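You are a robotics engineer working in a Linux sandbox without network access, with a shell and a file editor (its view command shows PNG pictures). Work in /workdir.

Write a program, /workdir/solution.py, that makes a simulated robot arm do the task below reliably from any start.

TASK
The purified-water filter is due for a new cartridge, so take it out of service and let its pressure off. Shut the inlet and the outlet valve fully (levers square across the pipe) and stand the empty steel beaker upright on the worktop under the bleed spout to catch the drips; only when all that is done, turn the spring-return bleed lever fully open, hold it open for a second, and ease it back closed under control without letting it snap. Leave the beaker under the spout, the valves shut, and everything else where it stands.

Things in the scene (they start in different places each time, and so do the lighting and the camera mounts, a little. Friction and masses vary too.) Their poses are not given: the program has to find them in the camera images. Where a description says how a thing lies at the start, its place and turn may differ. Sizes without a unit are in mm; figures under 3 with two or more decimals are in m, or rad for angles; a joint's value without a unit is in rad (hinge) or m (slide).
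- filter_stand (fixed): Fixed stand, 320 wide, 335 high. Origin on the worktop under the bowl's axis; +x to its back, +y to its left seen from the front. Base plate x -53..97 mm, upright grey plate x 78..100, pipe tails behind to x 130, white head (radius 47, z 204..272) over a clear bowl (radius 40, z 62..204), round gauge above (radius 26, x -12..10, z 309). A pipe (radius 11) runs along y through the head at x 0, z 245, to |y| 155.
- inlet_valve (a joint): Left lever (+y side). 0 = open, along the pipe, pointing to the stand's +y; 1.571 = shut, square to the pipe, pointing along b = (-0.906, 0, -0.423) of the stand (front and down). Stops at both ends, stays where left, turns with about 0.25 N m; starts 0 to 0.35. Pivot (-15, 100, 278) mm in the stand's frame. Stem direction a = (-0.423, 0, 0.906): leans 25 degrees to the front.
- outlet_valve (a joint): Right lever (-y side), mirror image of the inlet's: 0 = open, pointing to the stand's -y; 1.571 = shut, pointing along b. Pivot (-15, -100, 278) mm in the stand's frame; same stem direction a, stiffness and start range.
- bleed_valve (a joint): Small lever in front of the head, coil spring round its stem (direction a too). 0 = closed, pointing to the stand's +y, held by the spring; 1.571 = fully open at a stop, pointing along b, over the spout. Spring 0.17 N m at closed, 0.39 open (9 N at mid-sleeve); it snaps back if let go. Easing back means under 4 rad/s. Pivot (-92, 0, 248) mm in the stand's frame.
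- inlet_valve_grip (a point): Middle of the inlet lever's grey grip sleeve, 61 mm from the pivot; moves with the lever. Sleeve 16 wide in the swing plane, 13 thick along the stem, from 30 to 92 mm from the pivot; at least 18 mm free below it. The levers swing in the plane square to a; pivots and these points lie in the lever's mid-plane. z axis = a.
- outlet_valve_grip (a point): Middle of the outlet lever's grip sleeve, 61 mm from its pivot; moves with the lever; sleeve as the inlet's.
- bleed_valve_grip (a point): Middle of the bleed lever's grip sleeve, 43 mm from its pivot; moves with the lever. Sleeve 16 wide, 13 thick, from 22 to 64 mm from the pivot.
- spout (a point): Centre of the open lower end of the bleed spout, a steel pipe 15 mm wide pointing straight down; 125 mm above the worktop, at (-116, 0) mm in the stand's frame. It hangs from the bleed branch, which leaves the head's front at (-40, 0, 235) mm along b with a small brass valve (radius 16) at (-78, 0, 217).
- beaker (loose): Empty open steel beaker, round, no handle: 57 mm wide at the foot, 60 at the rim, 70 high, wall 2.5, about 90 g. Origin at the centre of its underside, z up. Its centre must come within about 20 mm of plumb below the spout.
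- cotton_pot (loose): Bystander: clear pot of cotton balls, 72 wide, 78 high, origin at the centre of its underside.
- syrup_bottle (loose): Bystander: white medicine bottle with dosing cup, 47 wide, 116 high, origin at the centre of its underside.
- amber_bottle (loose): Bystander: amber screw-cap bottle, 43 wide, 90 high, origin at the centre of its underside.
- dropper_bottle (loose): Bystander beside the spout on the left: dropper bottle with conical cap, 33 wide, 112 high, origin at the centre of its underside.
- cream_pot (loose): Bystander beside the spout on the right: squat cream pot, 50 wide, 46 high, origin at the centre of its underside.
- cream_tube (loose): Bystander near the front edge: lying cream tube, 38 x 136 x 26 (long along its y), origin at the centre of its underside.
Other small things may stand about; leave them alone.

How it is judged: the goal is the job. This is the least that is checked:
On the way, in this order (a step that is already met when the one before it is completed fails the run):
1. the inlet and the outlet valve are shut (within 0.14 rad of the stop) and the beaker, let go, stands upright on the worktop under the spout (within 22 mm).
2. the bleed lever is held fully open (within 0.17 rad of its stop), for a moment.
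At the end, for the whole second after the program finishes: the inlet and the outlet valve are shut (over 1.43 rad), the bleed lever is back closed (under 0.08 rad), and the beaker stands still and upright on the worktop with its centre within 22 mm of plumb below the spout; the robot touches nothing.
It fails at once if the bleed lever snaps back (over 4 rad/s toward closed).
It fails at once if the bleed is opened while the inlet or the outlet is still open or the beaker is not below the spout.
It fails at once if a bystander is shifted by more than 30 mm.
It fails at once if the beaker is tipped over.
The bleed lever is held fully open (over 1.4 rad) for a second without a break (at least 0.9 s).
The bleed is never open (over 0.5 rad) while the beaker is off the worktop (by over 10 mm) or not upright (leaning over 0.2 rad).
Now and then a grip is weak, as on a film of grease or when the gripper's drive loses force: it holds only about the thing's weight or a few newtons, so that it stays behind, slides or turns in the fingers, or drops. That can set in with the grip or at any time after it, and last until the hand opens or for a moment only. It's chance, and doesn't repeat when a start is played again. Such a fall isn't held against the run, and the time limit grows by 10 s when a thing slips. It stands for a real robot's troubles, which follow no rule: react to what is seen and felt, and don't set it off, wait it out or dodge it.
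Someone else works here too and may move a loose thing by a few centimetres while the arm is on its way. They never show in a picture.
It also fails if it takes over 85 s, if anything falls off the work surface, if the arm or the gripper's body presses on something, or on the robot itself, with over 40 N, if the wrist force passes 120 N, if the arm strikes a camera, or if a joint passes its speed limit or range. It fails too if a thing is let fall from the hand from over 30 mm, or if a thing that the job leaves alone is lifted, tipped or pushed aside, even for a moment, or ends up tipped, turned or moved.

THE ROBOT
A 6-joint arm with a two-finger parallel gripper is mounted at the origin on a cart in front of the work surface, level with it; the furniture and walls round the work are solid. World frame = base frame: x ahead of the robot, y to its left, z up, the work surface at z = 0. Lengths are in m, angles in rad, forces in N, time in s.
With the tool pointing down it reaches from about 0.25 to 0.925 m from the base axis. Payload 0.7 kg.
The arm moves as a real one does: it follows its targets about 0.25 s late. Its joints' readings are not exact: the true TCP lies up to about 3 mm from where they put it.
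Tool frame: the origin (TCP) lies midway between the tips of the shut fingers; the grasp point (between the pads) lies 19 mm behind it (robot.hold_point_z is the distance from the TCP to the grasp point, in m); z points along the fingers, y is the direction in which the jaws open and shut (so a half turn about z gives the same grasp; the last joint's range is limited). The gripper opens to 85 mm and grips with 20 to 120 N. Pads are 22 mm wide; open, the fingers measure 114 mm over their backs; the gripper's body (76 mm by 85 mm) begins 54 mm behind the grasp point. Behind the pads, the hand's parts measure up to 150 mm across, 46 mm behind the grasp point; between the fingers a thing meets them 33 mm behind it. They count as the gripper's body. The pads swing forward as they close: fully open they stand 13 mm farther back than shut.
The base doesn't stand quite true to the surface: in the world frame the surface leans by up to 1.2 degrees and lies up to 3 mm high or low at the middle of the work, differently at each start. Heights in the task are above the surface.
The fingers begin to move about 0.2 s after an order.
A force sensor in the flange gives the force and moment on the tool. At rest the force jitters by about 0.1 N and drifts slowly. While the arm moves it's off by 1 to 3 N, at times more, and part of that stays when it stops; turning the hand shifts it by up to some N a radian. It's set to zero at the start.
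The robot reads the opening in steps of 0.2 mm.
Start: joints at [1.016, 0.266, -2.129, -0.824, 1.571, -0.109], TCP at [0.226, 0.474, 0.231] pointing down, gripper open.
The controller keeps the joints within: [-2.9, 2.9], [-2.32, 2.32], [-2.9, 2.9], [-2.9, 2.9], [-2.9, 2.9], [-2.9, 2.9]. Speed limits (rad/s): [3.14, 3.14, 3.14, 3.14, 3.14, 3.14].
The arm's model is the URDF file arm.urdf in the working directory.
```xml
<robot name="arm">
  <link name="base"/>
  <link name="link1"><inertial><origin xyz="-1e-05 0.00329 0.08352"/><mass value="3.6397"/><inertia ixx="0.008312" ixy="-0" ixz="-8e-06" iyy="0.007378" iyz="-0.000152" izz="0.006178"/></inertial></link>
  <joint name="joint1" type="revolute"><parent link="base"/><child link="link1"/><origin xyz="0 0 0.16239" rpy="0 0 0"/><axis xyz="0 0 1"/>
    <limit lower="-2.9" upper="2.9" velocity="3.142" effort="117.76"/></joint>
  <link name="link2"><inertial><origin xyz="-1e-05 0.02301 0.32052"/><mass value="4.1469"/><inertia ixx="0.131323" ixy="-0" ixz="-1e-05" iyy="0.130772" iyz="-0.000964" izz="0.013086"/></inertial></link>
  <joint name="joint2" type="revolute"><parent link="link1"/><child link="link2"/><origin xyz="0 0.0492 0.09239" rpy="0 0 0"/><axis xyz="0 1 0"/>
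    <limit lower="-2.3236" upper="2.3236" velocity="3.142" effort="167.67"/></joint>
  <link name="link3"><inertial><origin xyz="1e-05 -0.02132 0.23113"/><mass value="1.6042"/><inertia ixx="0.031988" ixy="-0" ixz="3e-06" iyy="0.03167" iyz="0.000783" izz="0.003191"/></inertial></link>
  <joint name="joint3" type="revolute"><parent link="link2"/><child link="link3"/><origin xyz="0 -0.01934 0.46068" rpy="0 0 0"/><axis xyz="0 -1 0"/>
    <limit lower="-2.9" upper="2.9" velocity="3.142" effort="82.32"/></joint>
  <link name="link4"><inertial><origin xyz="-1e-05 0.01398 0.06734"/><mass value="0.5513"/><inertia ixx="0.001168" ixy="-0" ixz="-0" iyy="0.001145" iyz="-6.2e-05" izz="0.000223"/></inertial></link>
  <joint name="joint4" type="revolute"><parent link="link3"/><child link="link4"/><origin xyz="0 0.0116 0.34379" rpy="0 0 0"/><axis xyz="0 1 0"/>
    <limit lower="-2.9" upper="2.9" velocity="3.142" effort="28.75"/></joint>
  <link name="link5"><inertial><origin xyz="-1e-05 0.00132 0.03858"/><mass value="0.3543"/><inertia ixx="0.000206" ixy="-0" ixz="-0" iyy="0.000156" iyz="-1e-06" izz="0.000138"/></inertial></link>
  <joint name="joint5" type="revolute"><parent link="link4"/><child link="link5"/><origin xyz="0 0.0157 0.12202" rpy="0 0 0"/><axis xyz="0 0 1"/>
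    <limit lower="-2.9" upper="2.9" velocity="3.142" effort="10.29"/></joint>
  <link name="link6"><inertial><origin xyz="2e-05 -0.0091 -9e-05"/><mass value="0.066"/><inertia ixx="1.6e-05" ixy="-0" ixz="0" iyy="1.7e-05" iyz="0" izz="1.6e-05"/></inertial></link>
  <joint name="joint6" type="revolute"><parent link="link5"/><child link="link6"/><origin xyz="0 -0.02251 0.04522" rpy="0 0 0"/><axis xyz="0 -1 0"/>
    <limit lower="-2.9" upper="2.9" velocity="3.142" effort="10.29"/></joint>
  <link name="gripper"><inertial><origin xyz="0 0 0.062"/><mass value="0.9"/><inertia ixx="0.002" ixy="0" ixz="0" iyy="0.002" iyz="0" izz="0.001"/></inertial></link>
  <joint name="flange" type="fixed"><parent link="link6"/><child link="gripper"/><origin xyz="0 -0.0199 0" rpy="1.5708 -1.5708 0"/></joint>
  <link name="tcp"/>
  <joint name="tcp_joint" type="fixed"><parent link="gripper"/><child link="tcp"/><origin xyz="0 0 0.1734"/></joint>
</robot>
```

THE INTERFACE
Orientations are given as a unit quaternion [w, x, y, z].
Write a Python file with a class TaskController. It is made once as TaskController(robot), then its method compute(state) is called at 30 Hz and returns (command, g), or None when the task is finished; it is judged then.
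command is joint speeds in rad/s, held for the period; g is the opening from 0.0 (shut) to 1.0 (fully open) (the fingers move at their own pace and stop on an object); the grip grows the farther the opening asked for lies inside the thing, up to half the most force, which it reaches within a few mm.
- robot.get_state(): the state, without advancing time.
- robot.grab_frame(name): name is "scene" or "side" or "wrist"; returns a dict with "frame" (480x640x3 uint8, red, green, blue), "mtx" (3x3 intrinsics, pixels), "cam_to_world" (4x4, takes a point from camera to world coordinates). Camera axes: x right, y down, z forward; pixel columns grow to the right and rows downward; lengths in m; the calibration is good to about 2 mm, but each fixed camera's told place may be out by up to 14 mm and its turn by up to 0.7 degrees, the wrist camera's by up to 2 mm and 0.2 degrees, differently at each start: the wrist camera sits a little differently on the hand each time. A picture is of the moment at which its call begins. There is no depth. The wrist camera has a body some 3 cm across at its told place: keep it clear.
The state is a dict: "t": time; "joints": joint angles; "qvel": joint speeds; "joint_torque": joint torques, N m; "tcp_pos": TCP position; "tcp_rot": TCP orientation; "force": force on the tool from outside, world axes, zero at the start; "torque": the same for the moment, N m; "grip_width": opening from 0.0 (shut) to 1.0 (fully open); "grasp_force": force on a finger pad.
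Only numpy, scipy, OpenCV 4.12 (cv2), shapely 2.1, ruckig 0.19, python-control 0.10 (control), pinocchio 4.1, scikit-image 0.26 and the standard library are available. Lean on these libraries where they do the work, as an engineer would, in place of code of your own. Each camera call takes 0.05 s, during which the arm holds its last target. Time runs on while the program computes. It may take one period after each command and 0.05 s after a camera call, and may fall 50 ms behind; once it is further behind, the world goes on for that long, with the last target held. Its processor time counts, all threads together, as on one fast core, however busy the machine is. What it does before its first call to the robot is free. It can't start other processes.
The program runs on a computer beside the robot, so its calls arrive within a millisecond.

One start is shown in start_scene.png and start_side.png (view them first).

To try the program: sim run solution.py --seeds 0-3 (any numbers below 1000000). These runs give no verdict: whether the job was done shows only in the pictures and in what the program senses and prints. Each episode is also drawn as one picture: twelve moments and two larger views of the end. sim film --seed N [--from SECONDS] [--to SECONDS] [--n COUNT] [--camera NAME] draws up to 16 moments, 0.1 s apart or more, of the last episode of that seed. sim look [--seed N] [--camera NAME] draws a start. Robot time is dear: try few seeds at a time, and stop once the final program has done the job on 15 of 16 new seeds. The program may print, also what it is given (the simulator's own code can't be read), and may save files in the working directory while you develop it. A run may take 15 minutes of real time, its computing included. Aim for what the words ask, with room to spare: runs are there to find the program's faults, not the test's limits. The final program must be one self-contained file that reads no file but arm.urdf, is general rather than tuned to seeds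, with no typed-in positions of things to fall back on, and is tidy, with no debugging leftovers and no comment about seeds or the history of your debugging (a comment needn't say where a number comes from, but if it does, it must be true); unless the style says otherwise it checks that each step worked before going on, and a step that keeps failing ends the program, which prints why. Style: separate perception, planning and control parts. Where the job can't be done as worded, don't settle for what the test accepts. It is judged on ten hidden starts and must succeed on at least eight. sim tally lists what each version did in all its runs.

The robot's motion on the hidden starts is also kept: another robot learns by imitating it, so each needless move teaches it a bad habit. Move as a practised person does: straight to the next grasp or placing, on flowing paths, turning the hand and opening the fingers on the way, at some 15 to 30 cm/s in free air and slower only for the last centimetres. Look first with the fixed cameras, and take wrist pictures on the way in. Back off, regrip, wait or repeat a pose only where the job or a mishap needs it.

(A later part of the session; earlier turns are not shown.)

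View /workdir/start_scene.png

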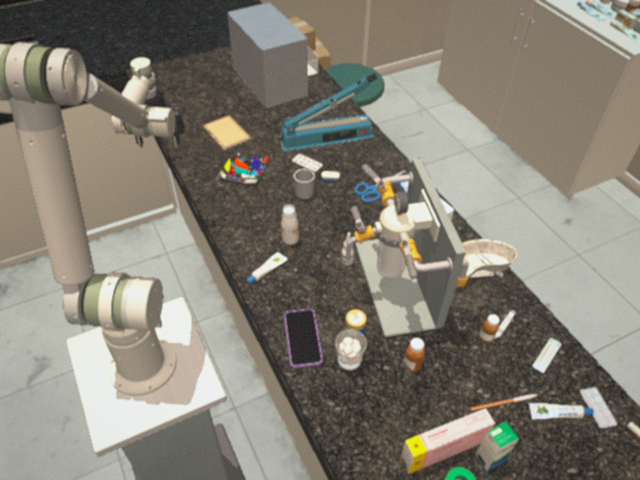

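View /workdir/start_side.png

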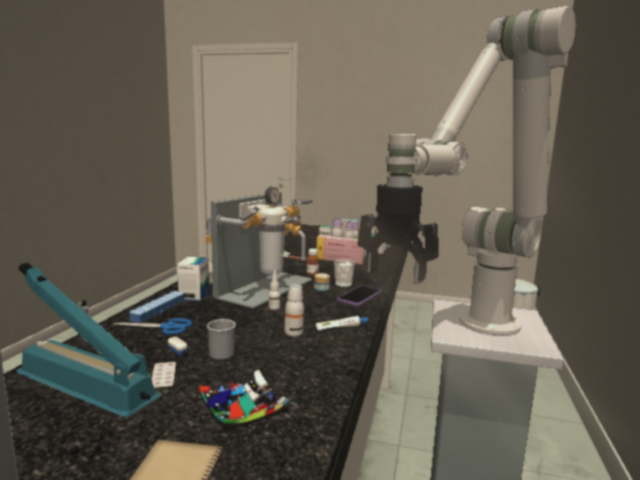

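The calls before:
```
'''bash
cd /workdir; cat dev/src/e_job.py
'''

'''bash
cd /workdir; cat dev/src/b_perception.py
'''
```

```text
# ======================================================================================
# The job
# ======================================================================================

class Job:
    """The steps of the task. Each checks its result and is tried again a few times."""
    TRIES = 3
    HOLD_TIME = 0.9

    def __init__(self, control):
        self.control, self.arm = control, control.arm
        self.survey = Survey()
        self.tracker = self.planner = self.way_up = None
        self.beaker, self.beaker_places = None, []
        self.lifted_out = False     # a hemmed-in beaker is first moved to a clear spot, once
        self.views = []             # of the worktop, taken with an empty hand
        self.unsurveyed = []        # those that are carved with only if a new plan is needed

    @property
    def stand(self):
        return self.tracker.frame

    @property
    def servo(self):
        return self.control.servo

    def run(self):
        control = self.control
        scene = yield from control.picture("scene")
        side = yield from control.picture("side")
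        self.tracker = StandTracker(scene, side)
        self.views.append(scene)
        yield from self.shut_valve(INLET, leaving=False)
        control.later(self.survey.add_fixed(scene, side, self.stand))
        plan = yield from self.shut_valve(OUTLET, leaving=True, then=lambda: self.plan_fetch(off_lever(self.stand, OUTLET), SHUT))
        for _ in range(2 * self.TRIES):
            way_up = yield from self.place_beaker(plan)
            if way_up is not None and (yield from self.open_bleed(way_up)):
                yield from self.close_bleed()
                return
            plan = yield from self.find_beaker_again()
        raise JobFailed("the beaker could not be stood under the spout")

    # Levers

    def stop_touch(self, lever):
        return Touch(self.stand.rotation @ lever.direction(SWING + np.pi / 2), 5.0)

    def at_stop(self, lever, touch):
        """Whether the fingertips feel the lever against its stop, where the stop should be."""
        beyond = (self.control.pose - pushing_poses(self.stand, lever, SWING))[:3]
        return touch.felt(self.control.force, beyond @ touch.direction > -0.006 and np.linalg.norm(beyond) < 0.016)

    def shut_valve(self, lever, leaving, then=None):
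        """Swings the lever to its stop. then makes the next plan, which is worked on meanwhile."""
        control, servo, plan = self.control, self.servo, None
        for _ in range(self.TRIES):
            planned = self.stand
            path = valve_path(self.arm, planned, lever, servo.pose, leaving)
            descent = path.remaining[np.linalg.norm(path.poses - over_lever(planned, lever)[-1], axis=1).argmin()]
            servo.start(path)
            touch, give_up = self.stop_touch(lever), control.now + path.duration + 3.0
            while servo.overtime < LAG + 0.2:
                above = servo.remaining > descent - 0.02
                urgent = not self.tracker.has_seen(lever) and servo.remaining < descent + 0.16
                if above and (leaving or servo.clock > 0.4) and control.picture_due(0.14 if urgent else 0.28):
                    view = yield from control.picture()
                    self.tracker.update(view)
                    self.views.append(view)
                    control.later(self.survey.add_wrist(view, self.stand))
                if then and not above and plan is None:
                    plan = control.later(then())
                point = path.poses[servo.index, :3]
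                servo.shift[:3] = self.stand.to_world(planned.to_local(point)) - point
                sure = self.tracker.has_seen(lever) and servo.shift_to_go < 0.015 + 0.4 * (servo.remaining - descent)
                servo.paused = above and servo.remaining < descent + 0.025 and not sure
                if control.now > give_up:
                    raise JobFailed(f"the {lever.name} lever is not to be seen")
                if self.at_stop(lever, touch):
                    servo.halt(moved(control.pose, -0.002 * touch.direction))
                    return plan
                if np.linalg.norm(control.force) > 35 and not above:
                    break
                yield
            print(f"The {lever.name} lever did not come against its stop; trying again.")
            servo.halt(control.pose)
            leaving = True
        raise JobFailed(f"the {lever.name} valve does not shut")

    def open_bleed(self, path):
        """Goes up to the bleed lever and swings it to its stop. On the way it makes sure of the
        beaker; it returns False, without touching the lever, if that is not under the spout."""
        control, servo, checked = self.control, self.servo, False
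        goal = self.stand.to_world(SPOUT_FOOT)
        for _ in range(self.TRIES):
            descent = path.remaining[np.linalg.norm(path.poses - over_lever(self.stand, BLEED)[-1], axis=1).argmin()]
            servo.start(path)
            touch = self.stop_touch(BLEED)
            while servo.overtime < LAG + 0.2:
                if servo.remaining > descent + 0.04 and servo.clock > 0.3 and control.picture_due(0.3):
                    place = fit_beaker((yield from control.picture()), self.beaker, 0.05)
                    if place is not None and abs(place[2] - goal[2]) < 0.015:
                        if not checked or np.linalg.norm((place - self.beaker)[:2]) > 0.008:
                            self.beaker, checked = place, True      # the nearest view is the most exact
                misplaced = np.linalg.norm((self.beaker - goal)[:2]) > PLUMB_TOLERANCE + 0.0015
                if misplaced if checked else servo.remaining < descent + 0.04:
                    print("The beaker is not seen to stand under the spout.")
                    yield from control.brake()
                    return False
                if self.at_stop(BLEED, touch):
                    servo.hold()
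                    return True
                if np.linalg.norm(control.force) > 40:
                    break
                yield
            print("The bleed lever did not come against its stop; trying again.")
            servo.halt(control.pose)
            yield from self.ease_back()
            path = valve_path(self.arm, self.stand, BLEED, servo.pose, leaving=True)
        raise JobFailed("the bleed valve does not open fully")

    def ease_back(self):
        angle = pushed_angle(self.stand, BLEED, self.servo.pose)
        self.servo.start(ease_back_path(self.arm, self.stand, max(angle, 0.01)))
        while self.servo.overtime < LAG:
            yield

    def close_bleed(self):
        yield from self.control.wait(self.HOLD_TIME)
        yield from self.ease_back()
        angle = read_lever((yield from self.control.picture()), self.stand, BLEED)
        if abs(angle) > 0.15:
            raise JobFailed(f"the bleed lever seems to have stayed at {angle:.2f} rad")
        print(f"Done at {self.control.now:.1f} s: valves shut, beaker under the spout, pressure let off.")

    # Beaker

    def plan_fetch(self, head, opening):
        while self.unsurveyed:
            yield from self.survey.carve(self.unsurveyed.pop(), self.stand)
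        if self.beaker is None:
            *self.beaker_places, self.beaker = self.survey.beaker_places(self.stand)
        self.beaker_places.append(self.beaker)
        heights = yield from self.survey.heights(self.stand, self.beaker_places)
        goal = yield from spot_under_spout(self.views, self.stand)
        # The survey draws things a cell too wide; that reserve is given up only if nothing else works.
        for heights in (heights, np.where(heights > 0.06, cv2.erode(heights, disc(1)), heights)):
            obstacles = Obstacles(heights, self.stand)
            yield from obstacles.build()
            self.planner = planner = Planner(self.arm, obstacles)
            plan = yield from planner.fetch(head, opening, self.beaker, goal, final=True)
            if plan is None and not self.lifted_out and planner.can_place(goal):
                plan = yield from planner.fetch(head, opening, self.beaker, planner.clear_spot(self.beaker), final=False)
            if plan is not None:
                return plan
        raise JobFailed("there is no room to take the beaker and bring it under the spout")

    def plan_carry(self, pose, grasp):
        if grasp.final:
            grasp.goal = yield from spot_under_spout(self.views, self.stand)
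        return (yield from self.planner.carry(pose, grasp, least_gap=0.0))

    def replan(self):
        pose = self.servo.pose
        return self.control.later(self.plan_fetch([pose, backed_off(pose, LEAD / 2)], self.servo.opening))

    def place_beaker(self, plan):
        """Brings the beaker under the spout and lets go. Returns the path on to the bleed lever,
        or None if the beaker has to be looked for again."""
        control = self.control
        for _ in range(self.TRIES):
            grasp, path = yield from control.outcome(plan)
            arrival = yield from self.reach(path, grasp)
            if arrival != "moved":
                break
            plan = self.replan()
        if arrival != "there":
            return None
        for _ in range(self.TRIES):
            ending = yield from self.carry(grasp)
            yield from self.let_go()
            if ending == "placed":
                self.lifted_out |= not grasp.final
                return (yield from control.outcome(self.way_up)) if grasp.final else None
            if ending == "lost" or not (yield from self.slide_back_on(grasp)):
                return None
        raise JobFailed("the beaker keeps slipping")

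    def reach(self, path, grasp):
        """Brings the open hand round the beaker, following it in wrist pictures. The result is
        "there", "moved" (too far for this path) or "unseen"."""
        control, servo = self.control, self.servo
        planned = checked = self.beaker
        seen_from, give_up = np.inf, control.now + path.duration + 2.0
        servo.start(path)
        while servo.overtime < 0.1 or servo.shift_to_go > 0.001:
            if servo.remaining > 0.012 and control.picture_due(0.17 if servo.remaining < 0.25 else 0.35):
                view = yield from control.picture()
                place = fit_beaker(view, self.beaker, 0.065)
                self.views.append(view)
                self.unsurveyed.append(view)
                if place is not None and abs(place[2] - self.stand.origin[2]) < 0.025:
                    self.beaker, seen_from = place, servo.remaining
                    servo.shift[:3] = place - planned
            if np.linalg.norm(self.beaker - checked) > 0.01:
                checked = self.beaker
                if not self.planner.is_clear(path.poses[servo.index::12] + servo.shift):
                    print("The beaker has been moved; planning anew.")
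                    yield from control.brake()
                    return "moved"
            servo.paused = servo.remaining < 0.075 and (seen_from > 0.16 or servo.shift_to_go > 0.006 + 0.1 * servo.remaining)
            if control.now > give_up:
                yield from control.brake()
                return "unseen"
            control.guard()
            yield
        servo.halt(servo.pose)
        return "there"

    def carry(self, grasp):
        """Grips the beaker and puts it down at the goal, watching it in the hand. The result is
        "placed", "slipped" (it was put down early) or "lost"."""
        control, servo = self.control, self.servo
        servo.opening = GRIP
        plan = control.later(self.plan_carry(servo.pose, grasp))
        yield from control.wait(0.25)
        closed_by = control.now + 0.5
        while control.state["grasp_force"] < 15 and control.now < closed_by:
            yield
        view = yield from control.picture()
        width = control.state["grip_width"]
        place = fit_beaker(view, self.beaker, 0.012)
        self.beaker = self.beaker if place is None else place
        path = yield from control.outcome(plan)
        if path is None or abs(width - BEAKER_OPENING) > 0.06:
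            print("The beaker is not properly in the hand.")
            return "lost"

        def in_hand(place, pose):
            return tool_axes(pose) @ (place - pose[:3])

        gripped = held = in_hand(self.beaker, view.pose)
        goal = grasp.goal
        end = grip_poses(goal.centre, grasp.place_yaw, grasp.pitch)
        servo.start(path)
        while servo.remaining > OVERTRAVEL + (0.03 if goal.tight else 0.02):
            self.beaker = control.pose[:3] + held @ tool_axes(control.pose)
            if control.state["grip_width"] < width - 0.06:
                print("The beaker has slipped out of the fingers.")
                yield from control.brake()
                return "lost"
            if servo.clock > 0.2 and control.picture_due(0.1 if servo.clock < 0.7 else 0.2):
                view = yield from control.picture()
                place = fit_beaker(view, view.pose[:3] + held @ tool_axes(view.pose), 0.015)
                if place is not None:
                    held = in_hand(place, view.pose)
                    if np.linalg.norm(held - gripped) > 0.005 and self.planner.obstacles.room_to_stand(place):
                        print("The beaker is slipping; putting it down.")
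                        yield from self.put_down(view.pose, place)
                        return "slipped"
            servo.shift[:3] = goal.centre - end[:3] - held @ tool_axes(end)
            control.guard()
            yield
        if grasp.final:
            self.way_up = control.later(self.planner.to_bleed(end + servo.shift, goal.centre))
        return (yield from self.set_down(goal, held))

    def set_down(self, goal, held):
        """Follows the path down until the beaker stands. If it lands on the edge of a thing beside
        the spot, it is lifted a little and tried further from that thing."""
        control, servo = self.control, self.servo
        for _ in range(self.TRIES):
            touch = Touch(-EZ, 3.5)
            while True:
                self.beaker = control.pose[:3] + held @ tool_axes(control.pose)
                height = self.beaker[2] - goal.centre[2]
                lowering = servo.pose[2] < control.pose[2] and height < (0.025 if goal.tight else 0.01)
                if touch.felt(control.force, lowering):
                    break
                if servo.overtime > LAG + 0.2 or control.state["grip_width"] < BEAKER_OPENING - 0.09:
                    print("The beaker was not felt to land.")
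                    servo.halt(servo.pose)
                    return "lost"
                control.guard()
                yield
            aside = moved(np.r_[servo.pose[:2], control.pose[2], servo.pose[3:]], 0.0025 * goal.away) if goal.tight else None
            servo.halt(control.pose)
            if not goal.tight or height < 0.004:
                return "placed"
            print("The beaker has landed on something; trying a little aside.")
            hop = rounded(servo.pose, raised(servo.pose, 0.005), raised(aside, 0.006), aside)
            down = rounded(aside, raised(aside, -height - OVERTRAVEL))
            servo.start(Path(self.arm, (hop, NEAR_SPEED, GRIP), (down, TOUCH_SPEED, GRIP)))
        raise JobFailed("the beaker does not come to stand on the worktop under the spout")

    def put_down(self, pose, place):
        """Lowers the hand from pose until the beaker, last seen at place, is on the worktop."""
        control, servo = self.control, self.servo
        pose = np.r_[control.pose[:2], pose[2], control.pose[3:]]
        height = max(place[2] - self.stand.origin[2], 0.0)
        servo.halt(control.pose)
        near, end = raised(pose, min(0.004 - height, 0.0)), raised(pose, -height - OVERTRAVEL / 2)
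        servo.start(Path(self.arm, (rounded(servo.pose, near), NEAR_SPEED, GRIP), (rounded(near, end), TOUCH_SPEED, GRIP)))
        touch = Touch(-EZ, 3.5)
        while servo.overtime < LAG and not touch.felt(control.force, servo.clock > LAG):
            yield
        servo.halt(control.pose)
        self.beaker = np.r_[place[:2], self.stand.origin[2]]

    def let_go(self):
        self.servo.opening = RELEASE
        give_up = self.control.now + 1.5
        while self.control.state["grip_width"] < BEAKER_OPENING + 0.04:
            if self.control.now > give_up:
                raise JobFailed("the fingers do not open")
            yield

    def slide_back_on(self, grasp):
        """Moves the open fingers back into place on a beaker that still stands between them."""
        control, servo = self.control, self.servo
        yield from control.wait(0.15)
        place = fit_beaker((yield from control.picture()), self.beaker, 0.03)
        if place is None:
            return False
        self.beaker = place
        pose = grip_poses(place, servo.pose[3], grasp.pitch)
        if np.linalg.norm((pose - servo.pose)[:2]) > 0.012 or not self.planner.is_clear(pose[None]):
            return False
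        yield from control.move(Path(self.arm, (rounded(servo.pose, pose), NEAR_SPEED, RELEASE)))
        servo.halt(servo.pose)
        return True

    def find_beaker_again(self):
        """Looks for the beaker near where it last was, drawing back for a wider view as far as
        needed. Returns the plan to fetch it."""
        control, servo = self.control, self.servo
        for _ in range(self.TRIES):
            clear_of_it = servo.pose[2] > self.beaker[2] + BEAKER_HEIGHT + 0.015
            if clear_of_it:
                view = yield from control.picture()
                place = fit_beaker(view, np.r_[self.beaker[:2], self.stand.origin[2]], 0.15)
                if place is not None and abs(place[2] - self.stand.origin[2]) < 0.035:
                    self.beaker = place
                    return self.replan()
            path = yield from control.outcome(control.later(self.planner.to_look(servo.pose, self.beaker)))
            yield from control.move(path)
            servo.halt(servo.pose)
        raise JobFailed("the beaker is not to be found standing upright")
```

```text
# ======================================================================================
# Perception
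# ======================================================================================

# Grid over the part of the world that the arm can work in; rows run along y, columns along x.
CELL = 0.005
GRID_ORIGIN = np.array([0.15, -0.70, 0.0])
GRID_SIZE = (150, 280)
GRID_X, GRID_Y = np.meshgrid(*(GRID_ORIGIN[i] + CELL * np.arange(GRID_SIZE[i]) for i in (0, 1)))


def disc(radius):
    return cv2.getStructuringElement(cv2.MORPH_ELLIPSE, (2 * radius + 1, 2 * radius + 1))


def yellow(image, saturation=120):
    """1 where the image has the colour of brass, else 0."""
    hsv = cv2.cvtColor(image, cv2.COLOR_RGB2HSV)
    return cv2.inRange(hsv, (14, saturation, 70), (27, 255, 255)).astype(np.float32) / 255


class View:
    """One picture, its camera, and where the hand was when it was taken."""

    def __init__(self, name, shot, state, speed=0.0):
        self.on_hand = name == "wrist"
        self.image = np.ascontiguousarray(shot["frame"])
        self.intrinsics = np.array(shot["mtx"], float)
        placement = np.asarray(shot["cam_to_world"])
        self.camera = Frame(placement[:3, :3], placement[:3, 3])
        self.pose, self.opening = hand_pose(state), np.clip(state["grip_width"], 0, 1)
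        self.blur = 0.0007 + 0.008 * speed      # how far things may seem out of place
        self.grey = cv2.cvtColor(self.image, cv2.COLOR_RGB2GRAY)
        self.log_grey = cv2.log(self.grey.astype(np.float32) + 10)

    def project(self, points):
        local = self.camera.to_local(points)
        return local[..., :2] / np.maximum(local[..., 2:], 1e-3) * self.intrinsics[0, 0] + self.intrinsics[:2, 2]

    def shows(self, points, border=0):
        pixels = self.project(points)
        return ((pixels >= border) & (pixels < np.array(self.grey.shape[::-1]) - 1 - border)).all(-1)

    def sample(self, image, points):
        pixels = self.project(points).astype(np.float32)
        return cv2.remap(image, pixels, None, cv2.INTER_LINEAR)

    def rectify(self, image, origin, column_step, row_step, size, border=cv2.BORDER_CONSTANT):
        """The image as it would look painted on a plane."""
        plane = np.column_stack([column_step, row_step, origin - self.camera.origin])
        return cv2.warpPerspective(image, self.intrinsics @ self.camera.rotation.T @ plane, size,
                                   flags=cv2.INTER_LINEAR | cv2.WARP_INVERSE_MAP, borderMode=border)

    def on_grid(self, image, height):
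        return self.rectify(image, GRID_ORIGIN + height * EZ, CELL * EX, CELL * EY, GRID_SIZE)

    def align_to(self, stand):
        """Take out a fixed camera's aiming error, using the brass valves as marks."""
        brass = cv2.GaussianBlur(yellow(self.image), (0, 0), 3)
        overlap = sum(cv2.getRectSubPix(brass, (49, 49), tuple(pixel))
                      for pixel in self.project(stand.to_world(BRASS_BODIES)))
        self.intrinsics[:2, 2] += np.array(cv2.minMaxLoc(overlap)[3]) - 24

    def covered_by(self, centres, radii):
        """Mask of the pixels in which these spheres appear."""
        mask = np.zeros_like(self.grey)
        for pixel, depth, radius in zip(self.project(centres), self.camera.to_local(centres)[:, 2], radii):
            if depth > 0.05:
                cv2.circle(mask, tuple(pixel.astype(int)), int(radius * self.intrinsics[0, 0] / depth), 1, -1)
        return mask

    def hand(self, margin):
        spheres = hand_spheres(self.opening)[:-1]
        return self.covered_by(spheres[:, :3] @ tool_axes(self.pose) + self.pose[:3], spheres[:, 3] + margin)

    def hidden(self, stand):
        """Mask of the pixels covered by the hand or by the stand's plates."""
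        mask = self.hand(0.002 if self.on_hand else 0.012)
        for box in STAND_BOXES[:2]:
            corners = stand.to_world(np.stack(np.meshgrid(*box.T), -1).reshape(-1, 3))
            if (self.camera.to_local(corners)[:, 2] > 0.03).all():
                cv2.fillConvexPoly(mask, cv2.convexHull(self.project(corners).astype(np.int32)), 1)
        return mask


def edge_directions(patch):
    """Brightness gradient, scaled so that any clear edge has about unit length."""
    patch = cv2.GaussianBlur(patch, (0, 0), 0.8)
    gx, gy = cv2.Sobel(patch, -1, 1, 0, scale=0.125), cv2.Sobel(patch, -1, 0, 1, scale=0.125)
    length = cv2.magnitude(gx, gy) + 0.025
    return gx / length, gy / length


def circle_response(edges, radius):
    """Near +1 at the centre of a dark disc of this radius (pixels), near -1 for a bright one."""
    pad, spokes = int(radius + 2), 12
    gx, gy = (cv2.copyMakeBorder(edge, pad, pad, pad, pad, cv2.BORDER_CONSTANT) for edge in edges)
    total = np.zeros_like(edges[0])
    rows, columns = total.shape
    for angle in (np.arange(spokes) + 0.5) * np.pi / spokes:
        outward = cv2.addWeighted(gx, np.cos(angle), gy, np.sin(angle), 0)
        dx, dy = round(radius * np.cos(angle)), round(radius * np.sin(angle))
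        total += outward[pad + dy:, pad + dx:][:rows, :columns]
        total -= outward[pad - dy:, pad - dx:][:rows, :columns]
    return total / (2 * spokes)


class StandTracker:
    """The stand's pose: first from its brass valves in the fixed cameras, then from the
    caps on the lever pivots in wrist pictures."""
    CAPS = np.array([lever.pivot for lever in LEVERS]) + CAP_HEIGHT * STEM
    CENTRE = np.array([-0.02, 0.0, 0.26])
    SPREAD = np.array([0.015, 0.015, 0.004, 0.008, 0.008, 0.06])    # of the first guess

    def __init__(self, scene, side):
        brass = [(view, weight * np.sqrt(cv2.GaussianBlur(yellow(view.image), (0, 0), 5).clip(0)))
                 for view, weight in ((scene, 1.0), (side, 0.3))]

        def best(xs, ys, yaws):
            x, y, yaw = (axis.reshape(len(xs), -1) for axis in np.meshgrid(xs, ys, yaws, indexing="ij"))
            c, s = np.cos(yaw), np.sin(yaw)
            score = sum(view.sample(image, vectors(x + c * u - s * v, y + s * u + c * v, w))
                        for view, image in brass for u, v, w in BRASS_BODIES)
            top = score.argmax()
            return np.array([x.flat[top], y.flat[top], yaw.flat[top]]), score.flat[top]

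        rough, _ = best(np.arange(0.35, 0.9, 0.012), np.arange(-0.45, 0.45, 0.012), np.arange(-0.7, 0.71, 0.1))
        (x, y, yaw), score = best(*(at + np.linspace(-span, span, 15) for at, span in zip(rough, (0.02, 0.02, 0.14))))
        if score < 1.3:
            raise JobFailed("the filter stand is not to be seen")
        centre = Rotation.from_rotvec(yaw * EZ).apply(self.CENTRE) + (x, y, 0.0)
        self.guess = self.fit = np.r_[centre, 0.0, 0.0, yaw]
        self.frame = self._frame(self.fit)
        self.sightings = []     # (cap, camera position, ray, uncertainty)
        self.confirmed = np.zeros(len(LEVERS), int)

    def _frame(self, fit):
        rotation = pinocchio.rpy.rpyToMatrix(*fit[3:])
        return Frame(rotation, fit[:3] - rotation @ self.CENTRE)

    def has_seen(self, lever):
        """Whether wrist pictures that agree with the pose have shown this lever's pivot."""
        return self.confirmed[LEVERS.index(lever)] >= 2

    def update(self, view):
        step, before, in_sight = 0.0005, len(self.sightings), 1 - view.hand(-0.002)
        across, along, stem = (self.frame.rotation @ axis for axis in (SQUARE, EY, STEM))
        for index, cap in enumerate(self.frame.to_world(self.CAPS)):
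            sight = view.camera.origin - cap
            if not view.shows(cap, 20) or sight @ stem < 0.7 * np.linalg.norm(sight):
                continue
            reach = 30 if self.confirmed[index] >= 2 else 80
            plane = cap - reach * step * (across + along), step * across, step * along, (2 * reach + 1,) * 2
            patch = view.rectify(view.image, *plane, cv2.BORDER_REPLICATE)
            grey, brass = cv2.cvtColor(patch, cv2.COLOR_RGB2GRAY).astype(np.float32), yellow(patch)
            # A cap is a grey disc in a bright hub, close to brass.
            plausible = (cv2.blur(brass, (15, 15)) < 0.1) & (cv2.blur(brass, (71, 71)) > 0.05)
            plausible &= cv2.blur(grey, (13, 13)) > 0.27 * np.percentile(grey, 97)
            plausible &= view.rectify(in_sight, *plane) > 0
            response = circle_response(edge_directions(np.log(grey + 30)), CAP_RADIUS / step)
            _, score, _, (column, row) = cv2.minMaxLoc(response * plausible)
            if score > 0.45:
                ray = plane[0] + step * (column * across + row * along) - view.camera.origin
                self.sightings.append((index, view.camera.origin, ray / np.linalg.norm(ray), view.blur))
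        if len(self.sightings) > before:
            self._solve()

    def _solve(self):
        caps, eyes, rays, blurs = (np.array(column) for column in zip(*self.sightings))

        def misses(fit):
            sights = self._frame(fit).to_world(self.CAPS[caps]) - eyes
            return (sights - rays * (sights * rays).sum(1, keepdims=True)) / blurs[:, None]

        def residuals(fit):
            miss = misses(fit)
            robust = miss / (1 + (miss * miss).sum(1, keepdims=True) / 4) ** 0.25
            return np.concatenate([robust.ravel(), (fit - self.guess) / self.SPREAD])

        self.fit = least_squares(residuals, self.fit, x_scale=self.SPREAD, method="lm", ftol=1e-4).x
        self.frame = self._frame(self.fit)
        agreeing = np.linalg.norm(misses(self.fit), axis=1) < 3
        self.confirmed = np.bincount(caps[agreeing], minlength=len(LEVERS))


def rim_response(view, corner, step, size):
    """How well each point of a level plane passes for the centre of the beaker's rim, a thin
    bright ring."""
    edges = edge_directions(view.rectify(view.log_grey, corner, step * EX, step * EY, size, cv2.BORDER_REPLICATE))
    half_width = LIP_HALF_WIDTH + (0.0005 if view.on_hand else 0.002)
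    inner = circle_response(edges, (BEAKER_RADIUS - half_width) / step)
    outer = -circle_response(edges, (BEAKER_RADIUS + half_width) / step)
    return (inner + outer) / 4 + np.minimum(inner, outer) / 2


def fit_beaker(view, near, reach, step=0.00125):
    """The centre of the upright beaker's underside from a wrist picture, or None. It is sought
    within reach of the place near; the rim's apparent size gives its distance."""
    frame = int(0.035 / step)
    half = int(reach / step) + frame
    if not view.shows(near + LIP_HEIGHT * EZ, -100):
        return None
    corner = near + (-half * step, -half * step, LIP_HEIGHT)
    _, score, _, peak = cv2.minMaxLoc(rim_response(view, corner, step, (2 * half + 1,) * 2)[frame:-frame, frame:-frame])
    if score < 0.2:
        return None
    return fit_rim(view, corner + step * np.r_[np.array(peak) + frame, 0] - LIP_HEIGHT * EZ)


def fit_rim(view, place):
    """Refines a place of the beaker that is right to a few millimetres; None if no rim is there."""
    centre = place + LIP_HEIGHT * EZ
    angles = np.linspace(0, 2 * np.pi, 72, endpoint=False)
    spokes = vectors(np.cos(angles), np.sin(angles), 0.0)
    terms = np.c_[spokes[:, :2], np.ones(len(angles))]
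    for window in (0.005, 0.003):
        offsets = np.arange(-window - 0.003, window + 0.003, 0.00025)
        profiles = view.sample(view.log_grey, centre + (BEAKER_RADIUS + offsets)[:, None] * spokes[:, None])
        slope = ndimage.gaussian_filter1d(profiles, 2.5, axis=1, order=1)
        rise, fall = np.roll(slope, 6, axis=1).clip(0), -np.roll(slope, -6, axis=1).clip(None, 0)
        ridge = (np.sqrt(rise) + np.sqrt(fall))[:, 12:-12]
        clear = (ridge.max(1) > 0.15) & view.shows(centre + BEAKER_RADIUS * spokes, 8)
        if clear.sum() < 36:
            return None
        found, weights = offsets[12:-12][ridge.argmax(1)], clear * 1.0
        for scale in (3.0, 1.5, 0.8, 0.5, 0.4, 0.4):
            fit = np.linalg.lstsq(terms * weights[:, None], found * weights, rcond=None)[0]
            errors = np.abs(terms @ fit - found)
            weights = clear / (1 + (1000 * errors / scale) ** 2)
        sight = centre + np.r_[fit[:2], 0] - view.camera.origin
        centre = view.camera.origin + sight * BEAKER_RADIUS / (BEAKER_RADIUS + fit[2])
    return centre - LIP_HEIGHT * EZ if (clear & (errors < 0.0008)).sum() >= 35 else None


def read_lever(view, stand, lever):
    """The lever's angle, from the two long edges of its sleeve in a wrist picture."""
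    angles = np.linspace(-0.2, SWING + 0.2, 100)
    along, across = lever.direction(angles)[:, None], lever.direction(angles + np.pi / 2)[:, None]
    middle = lever.pivot + np.linspace(lever.length - 0.036, lever.length - 0.006, 20)[:, None] * along
    strength = 0.0
    for side in (1, -1):
        inside, outside = (view.sample(view.log_grey, stand.to_world(middle + side * offset * across))
                           for offset in (SLEEVE_HALF_WIDTH - 0.002, SLEEVE_HALF_WIDTH + 0.002))
        strength += np.sqrt(np.abs(np.median(inside - outside, axis=1)))
    return angles[strength.argmax()]


def worktop_level(view, image):
    """The usual brightness of the worktop in this image."""
    ground = view.on_grid(image, 0.0)[GRID_X > 0.3]
    return np.percentile(ground[ground > 0], 45) if np.count_nonzero(ground) > 1000 else 0.0


def bare_worktop(view):
    """Mask of the pixels that show the worktop: dark and colourless and, seen from close by,
    finely speckled."""
    saturation = cv2.cvtColor(cv2.blur(view.image, (3, 3)), cv2.COLOR_RGB2HSV)[..., 1]
    if view.on_hand:
        grey = cv2.GaussianBlur(view.grey, (0, 0), 0.8)
        surround = cv2.morphologyEx(grey, cv2.MORPH_CLOSE, np.ones((9, 9), np.uint8))
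        specks = (grey < cv2.convertScaleAbs(surround, alpha=0.84)) & (saturation < 85)
        specks &= grey < 1.05 * worktop_level(view, grey)
        mask = cv2.morphologyEx(specks.astype(np.uint8), cv2.MORPH_CLOSE, disc(6))
        return cv2.erode(cv2.morphologyEx(mask, cv2.MORPH_OPEN, disc(5)), disc(2))
    grey = cv2.medianBlur(view.grey, 5)
    level = worktop_level(view, grey)
    doubtful = (grey > 1.22 * level) | ((saturation > 80) & (grey > 0.5 * level))
    sure = (grey > 1.5 * level) | ((saturation > 110) & (grey > 0.5 * level))
    _, labels = cv2.connectedComponents(cv2.morphologyEx(doubtful.astype(np.uint8), cv2.MORPH_OPEN, disc(1)))
    is_thing = np.bincount(labels[sure], minlength=labels.max() + 1) > 8
    is_thing[0] = False
    things = cv2.morphologyEx(is_thing[labels].astype(np.uint8), cv2.MORPH_OPEN, disc(2))
    return 1 - cv2.dilate(things, disc(2))


def best_match(scores, allowed):
    _, score, _, cell = cv2.minMaxLoc(np.where(allowed, scores, -1).astype(np.float32))
    return GRID_ORIGIN + CELL * np.r_[cell, 0], score


def find_low_things(scene, stand):
    """Discs (centre, radius, height) that cover the cream pot and the lying tube. The hand has
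    to pass over both, and their outlines alone would make them seem tall."""
    local = stand.to_local(vectors(GRID_X, GRID_Y, 0.0)) - SPOUT_FOOT
    v, u = CELL * np.mgrid[-15:16, -15:16]
    discs = []

    def contrast(image, inside, outside):
        kernel = (inside / inside.sum() - outside / outside.sum()).astype(np.float32)
        return cv2.matchTemplate(np.pad(image, len(kernel) // 2), kernel, cv2.TM_CCORR)

    radius = np.hypot(u, v) / CREAM_POT_RADIUS
    lid = scene.on_grid(yellow(scene.image, saturation=70), stand.origin[2] + CREAM_POT_HEIGHT)
    pot, score = best_match(contrast(lid, abs(radius - 0.8) < 0.2, (abs(radius - 1.6) < 0.2) | (radius < 0.3)),
                            (abs(local[..., 0]) < 0.06) & (abs(local[..., 1] + 0.12) < 0.06))
    if score > 0.25:
        discs.append((pot, CREAM_POT_RADIUS, CREAM_POT_HEIGHT))

    value = scene.image.max(2)
    bright = scene.on_grid((value > 1.5 * worktop_level(scene, value)).astype(np.float32), TUBE_HEIGHT / 2)
    sight = stand.to_world(SPOUT_FOOT) - scene.camera.origin
    in_front = (local[..., 0] < -0.03) & (np.hypot(local[..., 0], local[..., 1]) < 0.3) & (GRID_X > 0.3)
    matches = []
    for turn in np.linspace(0.6, np.pi - 0.6, 15):    # standing things stretch along the line of sight
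        angle = np.arctan2(sight[1], sight[0]) + turn
        axis = np.array([np.cos(angle), np.sin(angle), 0.0])
        along, across = abs(u * axis[0] + v * axis[1]), abs(v * axis[0] - u * axis[1])
        body = along < TUBE_LENGTH / 2
        matches.append((*best_match(contrast(bright, body & (across < 0.011), body & (abs(across - 0.035) < 0.006)),
                                    in_front), axis))
        yield
    tube, score, axis = max(matches, key=lambda match: match[1])
    if score > 0.6:
        discs += [(tube + s * axis, TUBE_WIDTH / 2, TUBE_HEIGHT) for s in np.linspace(-0.05, 0.05, 9)]
    return discs


@dataclass
class Spot:
    """A place to stand the beaker on."""
    centre: np.ndarray
    room: float = np.inf        # between its foot and the nearest thing
    away: np.ndarray = None     # direction away from that thing

    @property
    def tight(self):
        return self.room < 0.015


def spot_under_spout(views, stand):
    """The best Spot for the beaker. A thing may lie partly under the spout, and then the beaker
    has to stand as far out of plumb as it needs to be clear of it."""
    step, half = 0.001, 70
    plumb = stand.to_world(SPOUT_FOOT)
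    plane = plumb + (-half * step, -half * step, 0.007), step * EX, step * EY, (2 * half + 1,) * 2
    overhead = [(point, radius + 0.003) for start, end, radius in STAND_CAPSULES[3:8]
                for point in np.linspace(start, end, 8)]
    votes, voters = np.zeros(plane[3]), np.full(plane[3], 1e-9)
    for view in views:
        if not view.shows(plumb, -60):
            continue
        hidden = view.hidden(stand) | view.covered_by(stand.to_world([p for p, _ in overhead]), [r for _, r in overhead])
        visible = view.rectify((1 - hidden) * 255, *plane) > 250
        colour = cv2.GaussianBlur(view.rectify(view.image, *plane, cv2.BORDER_REPLICATE), (0, 0), 0.8) + np.float32(10)
        grey, level = colour.mean(2), worktop_level(view, view.grey) + 10
        if visible.sum() > 500 and level > 10:
            tint = colour / grey[..., None]
            tinted = (np.abs(tint - np.median(tint[visible], axis=0)).max(2) > 0.1) & (grey > level)
            bright = cv2.morphologyEx((grey > 1.65 * level).astype(np.uint8), cv2.MORPH_OPEN, disc(4))
            weight = visible / (view.blur if view.on_hand else 0.02)
            votes += weight * (bright | cv2.morphologyEx(tinted.astype(np.uint8), cv2.MORPH_OPEN, disc(1)))
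            voters += weight
        yield
    _, labels, stats, _ = cv2.connectedComponentsWithStats((votes > 0.6 * voters).astype(np.uint8))
    things = (labels > 0) & (stats[labels, cv2.CC_STAT_AREA] > 100)
    room = np.minimum(step * cv2.distanceTransform((~things).astype(np.uint8), cv2.DIST_L2, cv2.DIST_MASK_PRECISE),
                      0.06) - BEAKER_FOOT_RADIUS
    y, x = step * np.mgrid[-half:half + 1, -half:half + 1]
    offset = np.hypot(x, y)
    merit = np.minimum(np.minimum(room, PLUMB_TOLERANCE - offset), 0.009) - 0.05 * offset
    best = np.unravel_index(np.where(offset <= PLUMB_TOLERANCE, merit, -1).argmax(), merit.shape)
    if room[best] < -0.003:
        raise JobFailed("something lies under the spout and leaves no room for the beaker")
    slope_y, slope_x = np.gradient(cv2.GaussianBlur(room, (0, 0), 2))
    away = np.array([slope_x[best], slope_y[best], 0.0])
    return Spot(plumb + (x[best], y[best], 0.0), room[best], away / (np.linalg.norm(away) + 1e-9))


class Survey:
    """What stands on the worktop. Space in front of bare worktop is carved away, picture by
    picture; whatever is left counts as an obstacle. Evidence for the beaker is gathered too."""
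    LEVELS = np.arange(0.01, 0.205, 0.01)
    TALLEST_BOTTLE = 0.12

    def __init__(self):
        self.free = np.zeros((len(self.LEVELS), *GRID_X.shape), bool)
        self.worktop = np.zeros(GRID_X.shape, np.uint8)
        self.evidence = np.zeros(GRID_X.shape, np.float32)
        self.low_things, self.overview, self.sighted = [], None, []

    def add_fixed(self, scene, side, stand):
        for view in (scene, side):
            view.align_to(stand)
            yield
            yield from self.seek_beaker(view, stand)
        yield from self.carve(scene, stand)
        self.low_things = yield from find_low_things(scene, stand)
        self.overview = scene.camera.origin

    def add_wrist(self, view, stand):
        yield from self.carve(view, stand)
        axis = view.camera.rotation[:, 2]
        ahead = view.camera.origin + axis * (stand.origin[2] + LIP_HEIGHT - view.camera.origin[2]) / axis[2]
        place = fit_beaker(view, ahead - LIP_HEIGHT * EZ, 0.22, step=0.0016)
        if place is not None and abs(place[2] - stand.origin[2]) < 0.02:
            self.sighted.append(place)

    def carve(self, view, stand):
        bare = bare_worktop(view) * (1 - view.hidden(stand)) * 255
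        yield
        for free, level in zip(self.free, self.LEVELS):
            free |= view.on_grid(bare, level) > 200
        self.worktop |= view.on_grid(bare, 0.0) > 200
        yield

    def seek_beaker(self, view, stand):
        fine, band = 3, 50
        rim = GRID_ORIGIN + (stand.origin[2] + LIP_HEIGHT) * EZ
        visible = view.on_grid(1 - view.hidden(stand), rim[2])
        left, top, width, height = cv2.boundingRect(visible)
        visible = cv2.erode(visible, disc(3))
        for first in range(top, top + height, band):
            rows = min(band, top + height - first)
            corner = rim + CELL * np.array([left, first - 10, 0])
            response = rim_response(view, corner, CELL / fine, (width * fine, (rows + 20) * fine))
            response = cv2.dilate(response, disc(5))[::fine, ::fine][10:-10]
            block = np.s_[first:first + rows, left:left + width]
            self.evidence[block] += (response - 0.2).clip(-0.03) * visible[block]
            yield

    def beaker_places(self, stand):
        """Where the beaker has been seen, the latest place last."""
        place, weight = best_match(cv2.GaussianBlur(self.evidence, (0, 0), 1), self._extent())
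        place[2] = stand.origin[2]
        if not self.sighted and weight < 0.08:
            raise JobFailed("the beaker is not to be seen")
        agrees = not self.sighted or np.linalg.norm(place - self.sighted[0]) < 0.06
        return [place] * int(agrees) + self.sighted

    def _extent(self):
        _, labels, stats, _ = cv2.connectedComponentsWithStats(self.worktop)
        largest = (labels == 1 + stats[1:, cv2.CC_STAT_AREA].argmax()).astype(np.uint8)
        outline = cv2.convexHull(cv2.findNonZero(largest))
        return cv2.erode(cv2.fillConvexPoly(np.zeros_like(largest), outline, 1), disc(3)) > 0

    @staticmethod
    def _bottles(heights):
        """Centre and radius of each small, tall patch. Seen from one side only, a round thing leaves
        a long patch that is highest at the end where the thing stands."""
        footprints = cv2.morphologyEx((heights > 0.015).astype(np.uint8), cv2.MORPH_OPEN, disc(2))
        _, labels, stats, _ = cv2.connectedComponentsWithStats(footprints)
        radii = cv2.distanceTransform(footprints, cv2.DIST_L2, cv2.DIST_MASK_PRECISE) * CELL
        smooth, bottles = cv2.blur(heights, (3, 3)), []
        for label in np.flatnonzero(stats[:, cv2.CC_STAT_AREA] * CELL ** 2 < 0.015):
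            patch = labels == label
            radius = radii[patch].max()
            centre, height = best_match(smooth, patch & (radii > radius - 0.7 * CELL))
            if height > 0.075 and 0.016 < radius < 0.05:
                bottles.append((centre, radius + CELL / 2))
        return bottles

    def heights(self, stand, beaker_places):
        """Height of the obstacle in each grid cell, leaving out the stand and the beaker."""
        open_above = self.free[:-2] & self.free[1:-1] & self.free[2:]
        heights = np.where(open_above.any(0), self.LEVELS[open_above.argmax(0)], self.LEVELS[-1])
        local = stand.to_local(vectors(GRID_X, GRID_Y, 0.0))[..., :2]
        on_stand = ((local > STAND_BOXES[0, 0, :2] - 0.012) & (local < STAND_BOXES[0, 1, :2] + 0.012)).all(-1)
        yield
        heights[open_above[0] | on_stand | ~self._extent()] = 0.0

        heights, known = heights.astype(np.float32), np.zeros(heights.shape, np.float32)

        def explain(centre, radius, height):
            """Removes a round thing and the space it hides from the overview camera; returns its cells."""
            sight = centre + height * EZ - self.overview
            sight /= np.hypot(*sight[:2])
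            dx, dy = GRID_X - centre[0], GRID_Y - centre[1]
            along, across, reach = dx * sight[0] + dy * sight[1], dy * sight[0] - dx * sight[1], radius + 0.01
            hidden = (along > 0) & (abs(across) < reach) & (heights < height + 0.025 + (along - reach) * sight[2])
            heights[hidden | (dx * dx + dy * dy < reach ** 2)] = 0.0
            return dx * dx + dy * dy < radius ** 2

        for place in beaker_places:
            explain(place, BEAKER_RADIUS, BEAKER_HEIGHT)
            yield
        for centre, radius, height in self.low_things:
            known[explain(centre, radius + 0.003, height)] = height + 0.004
            yield
        for _ in range(3):
            for centre, radius in self._bottles(heights):
                known[explain(centre, radius, self.TALLEST_BOTTLE)] = self.TALLEST_BOTTLE
                yield

        # Slivers narrower than any bottle are gaps between the views, and carving shaves narrow tops.
        solid = cv2.dilate(cv2.morphologyEx(heights, cv2.MORPH_OPEN, disc(2)), disc(1)) > 0.025
        peaks = np.minimum(1.35 * cv2.dilate(heights * solid, disc(2)), self.TALLEST_BOTTLE)
        return np.maximum(np.maximum(heights, peaks) * solid, known)
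```

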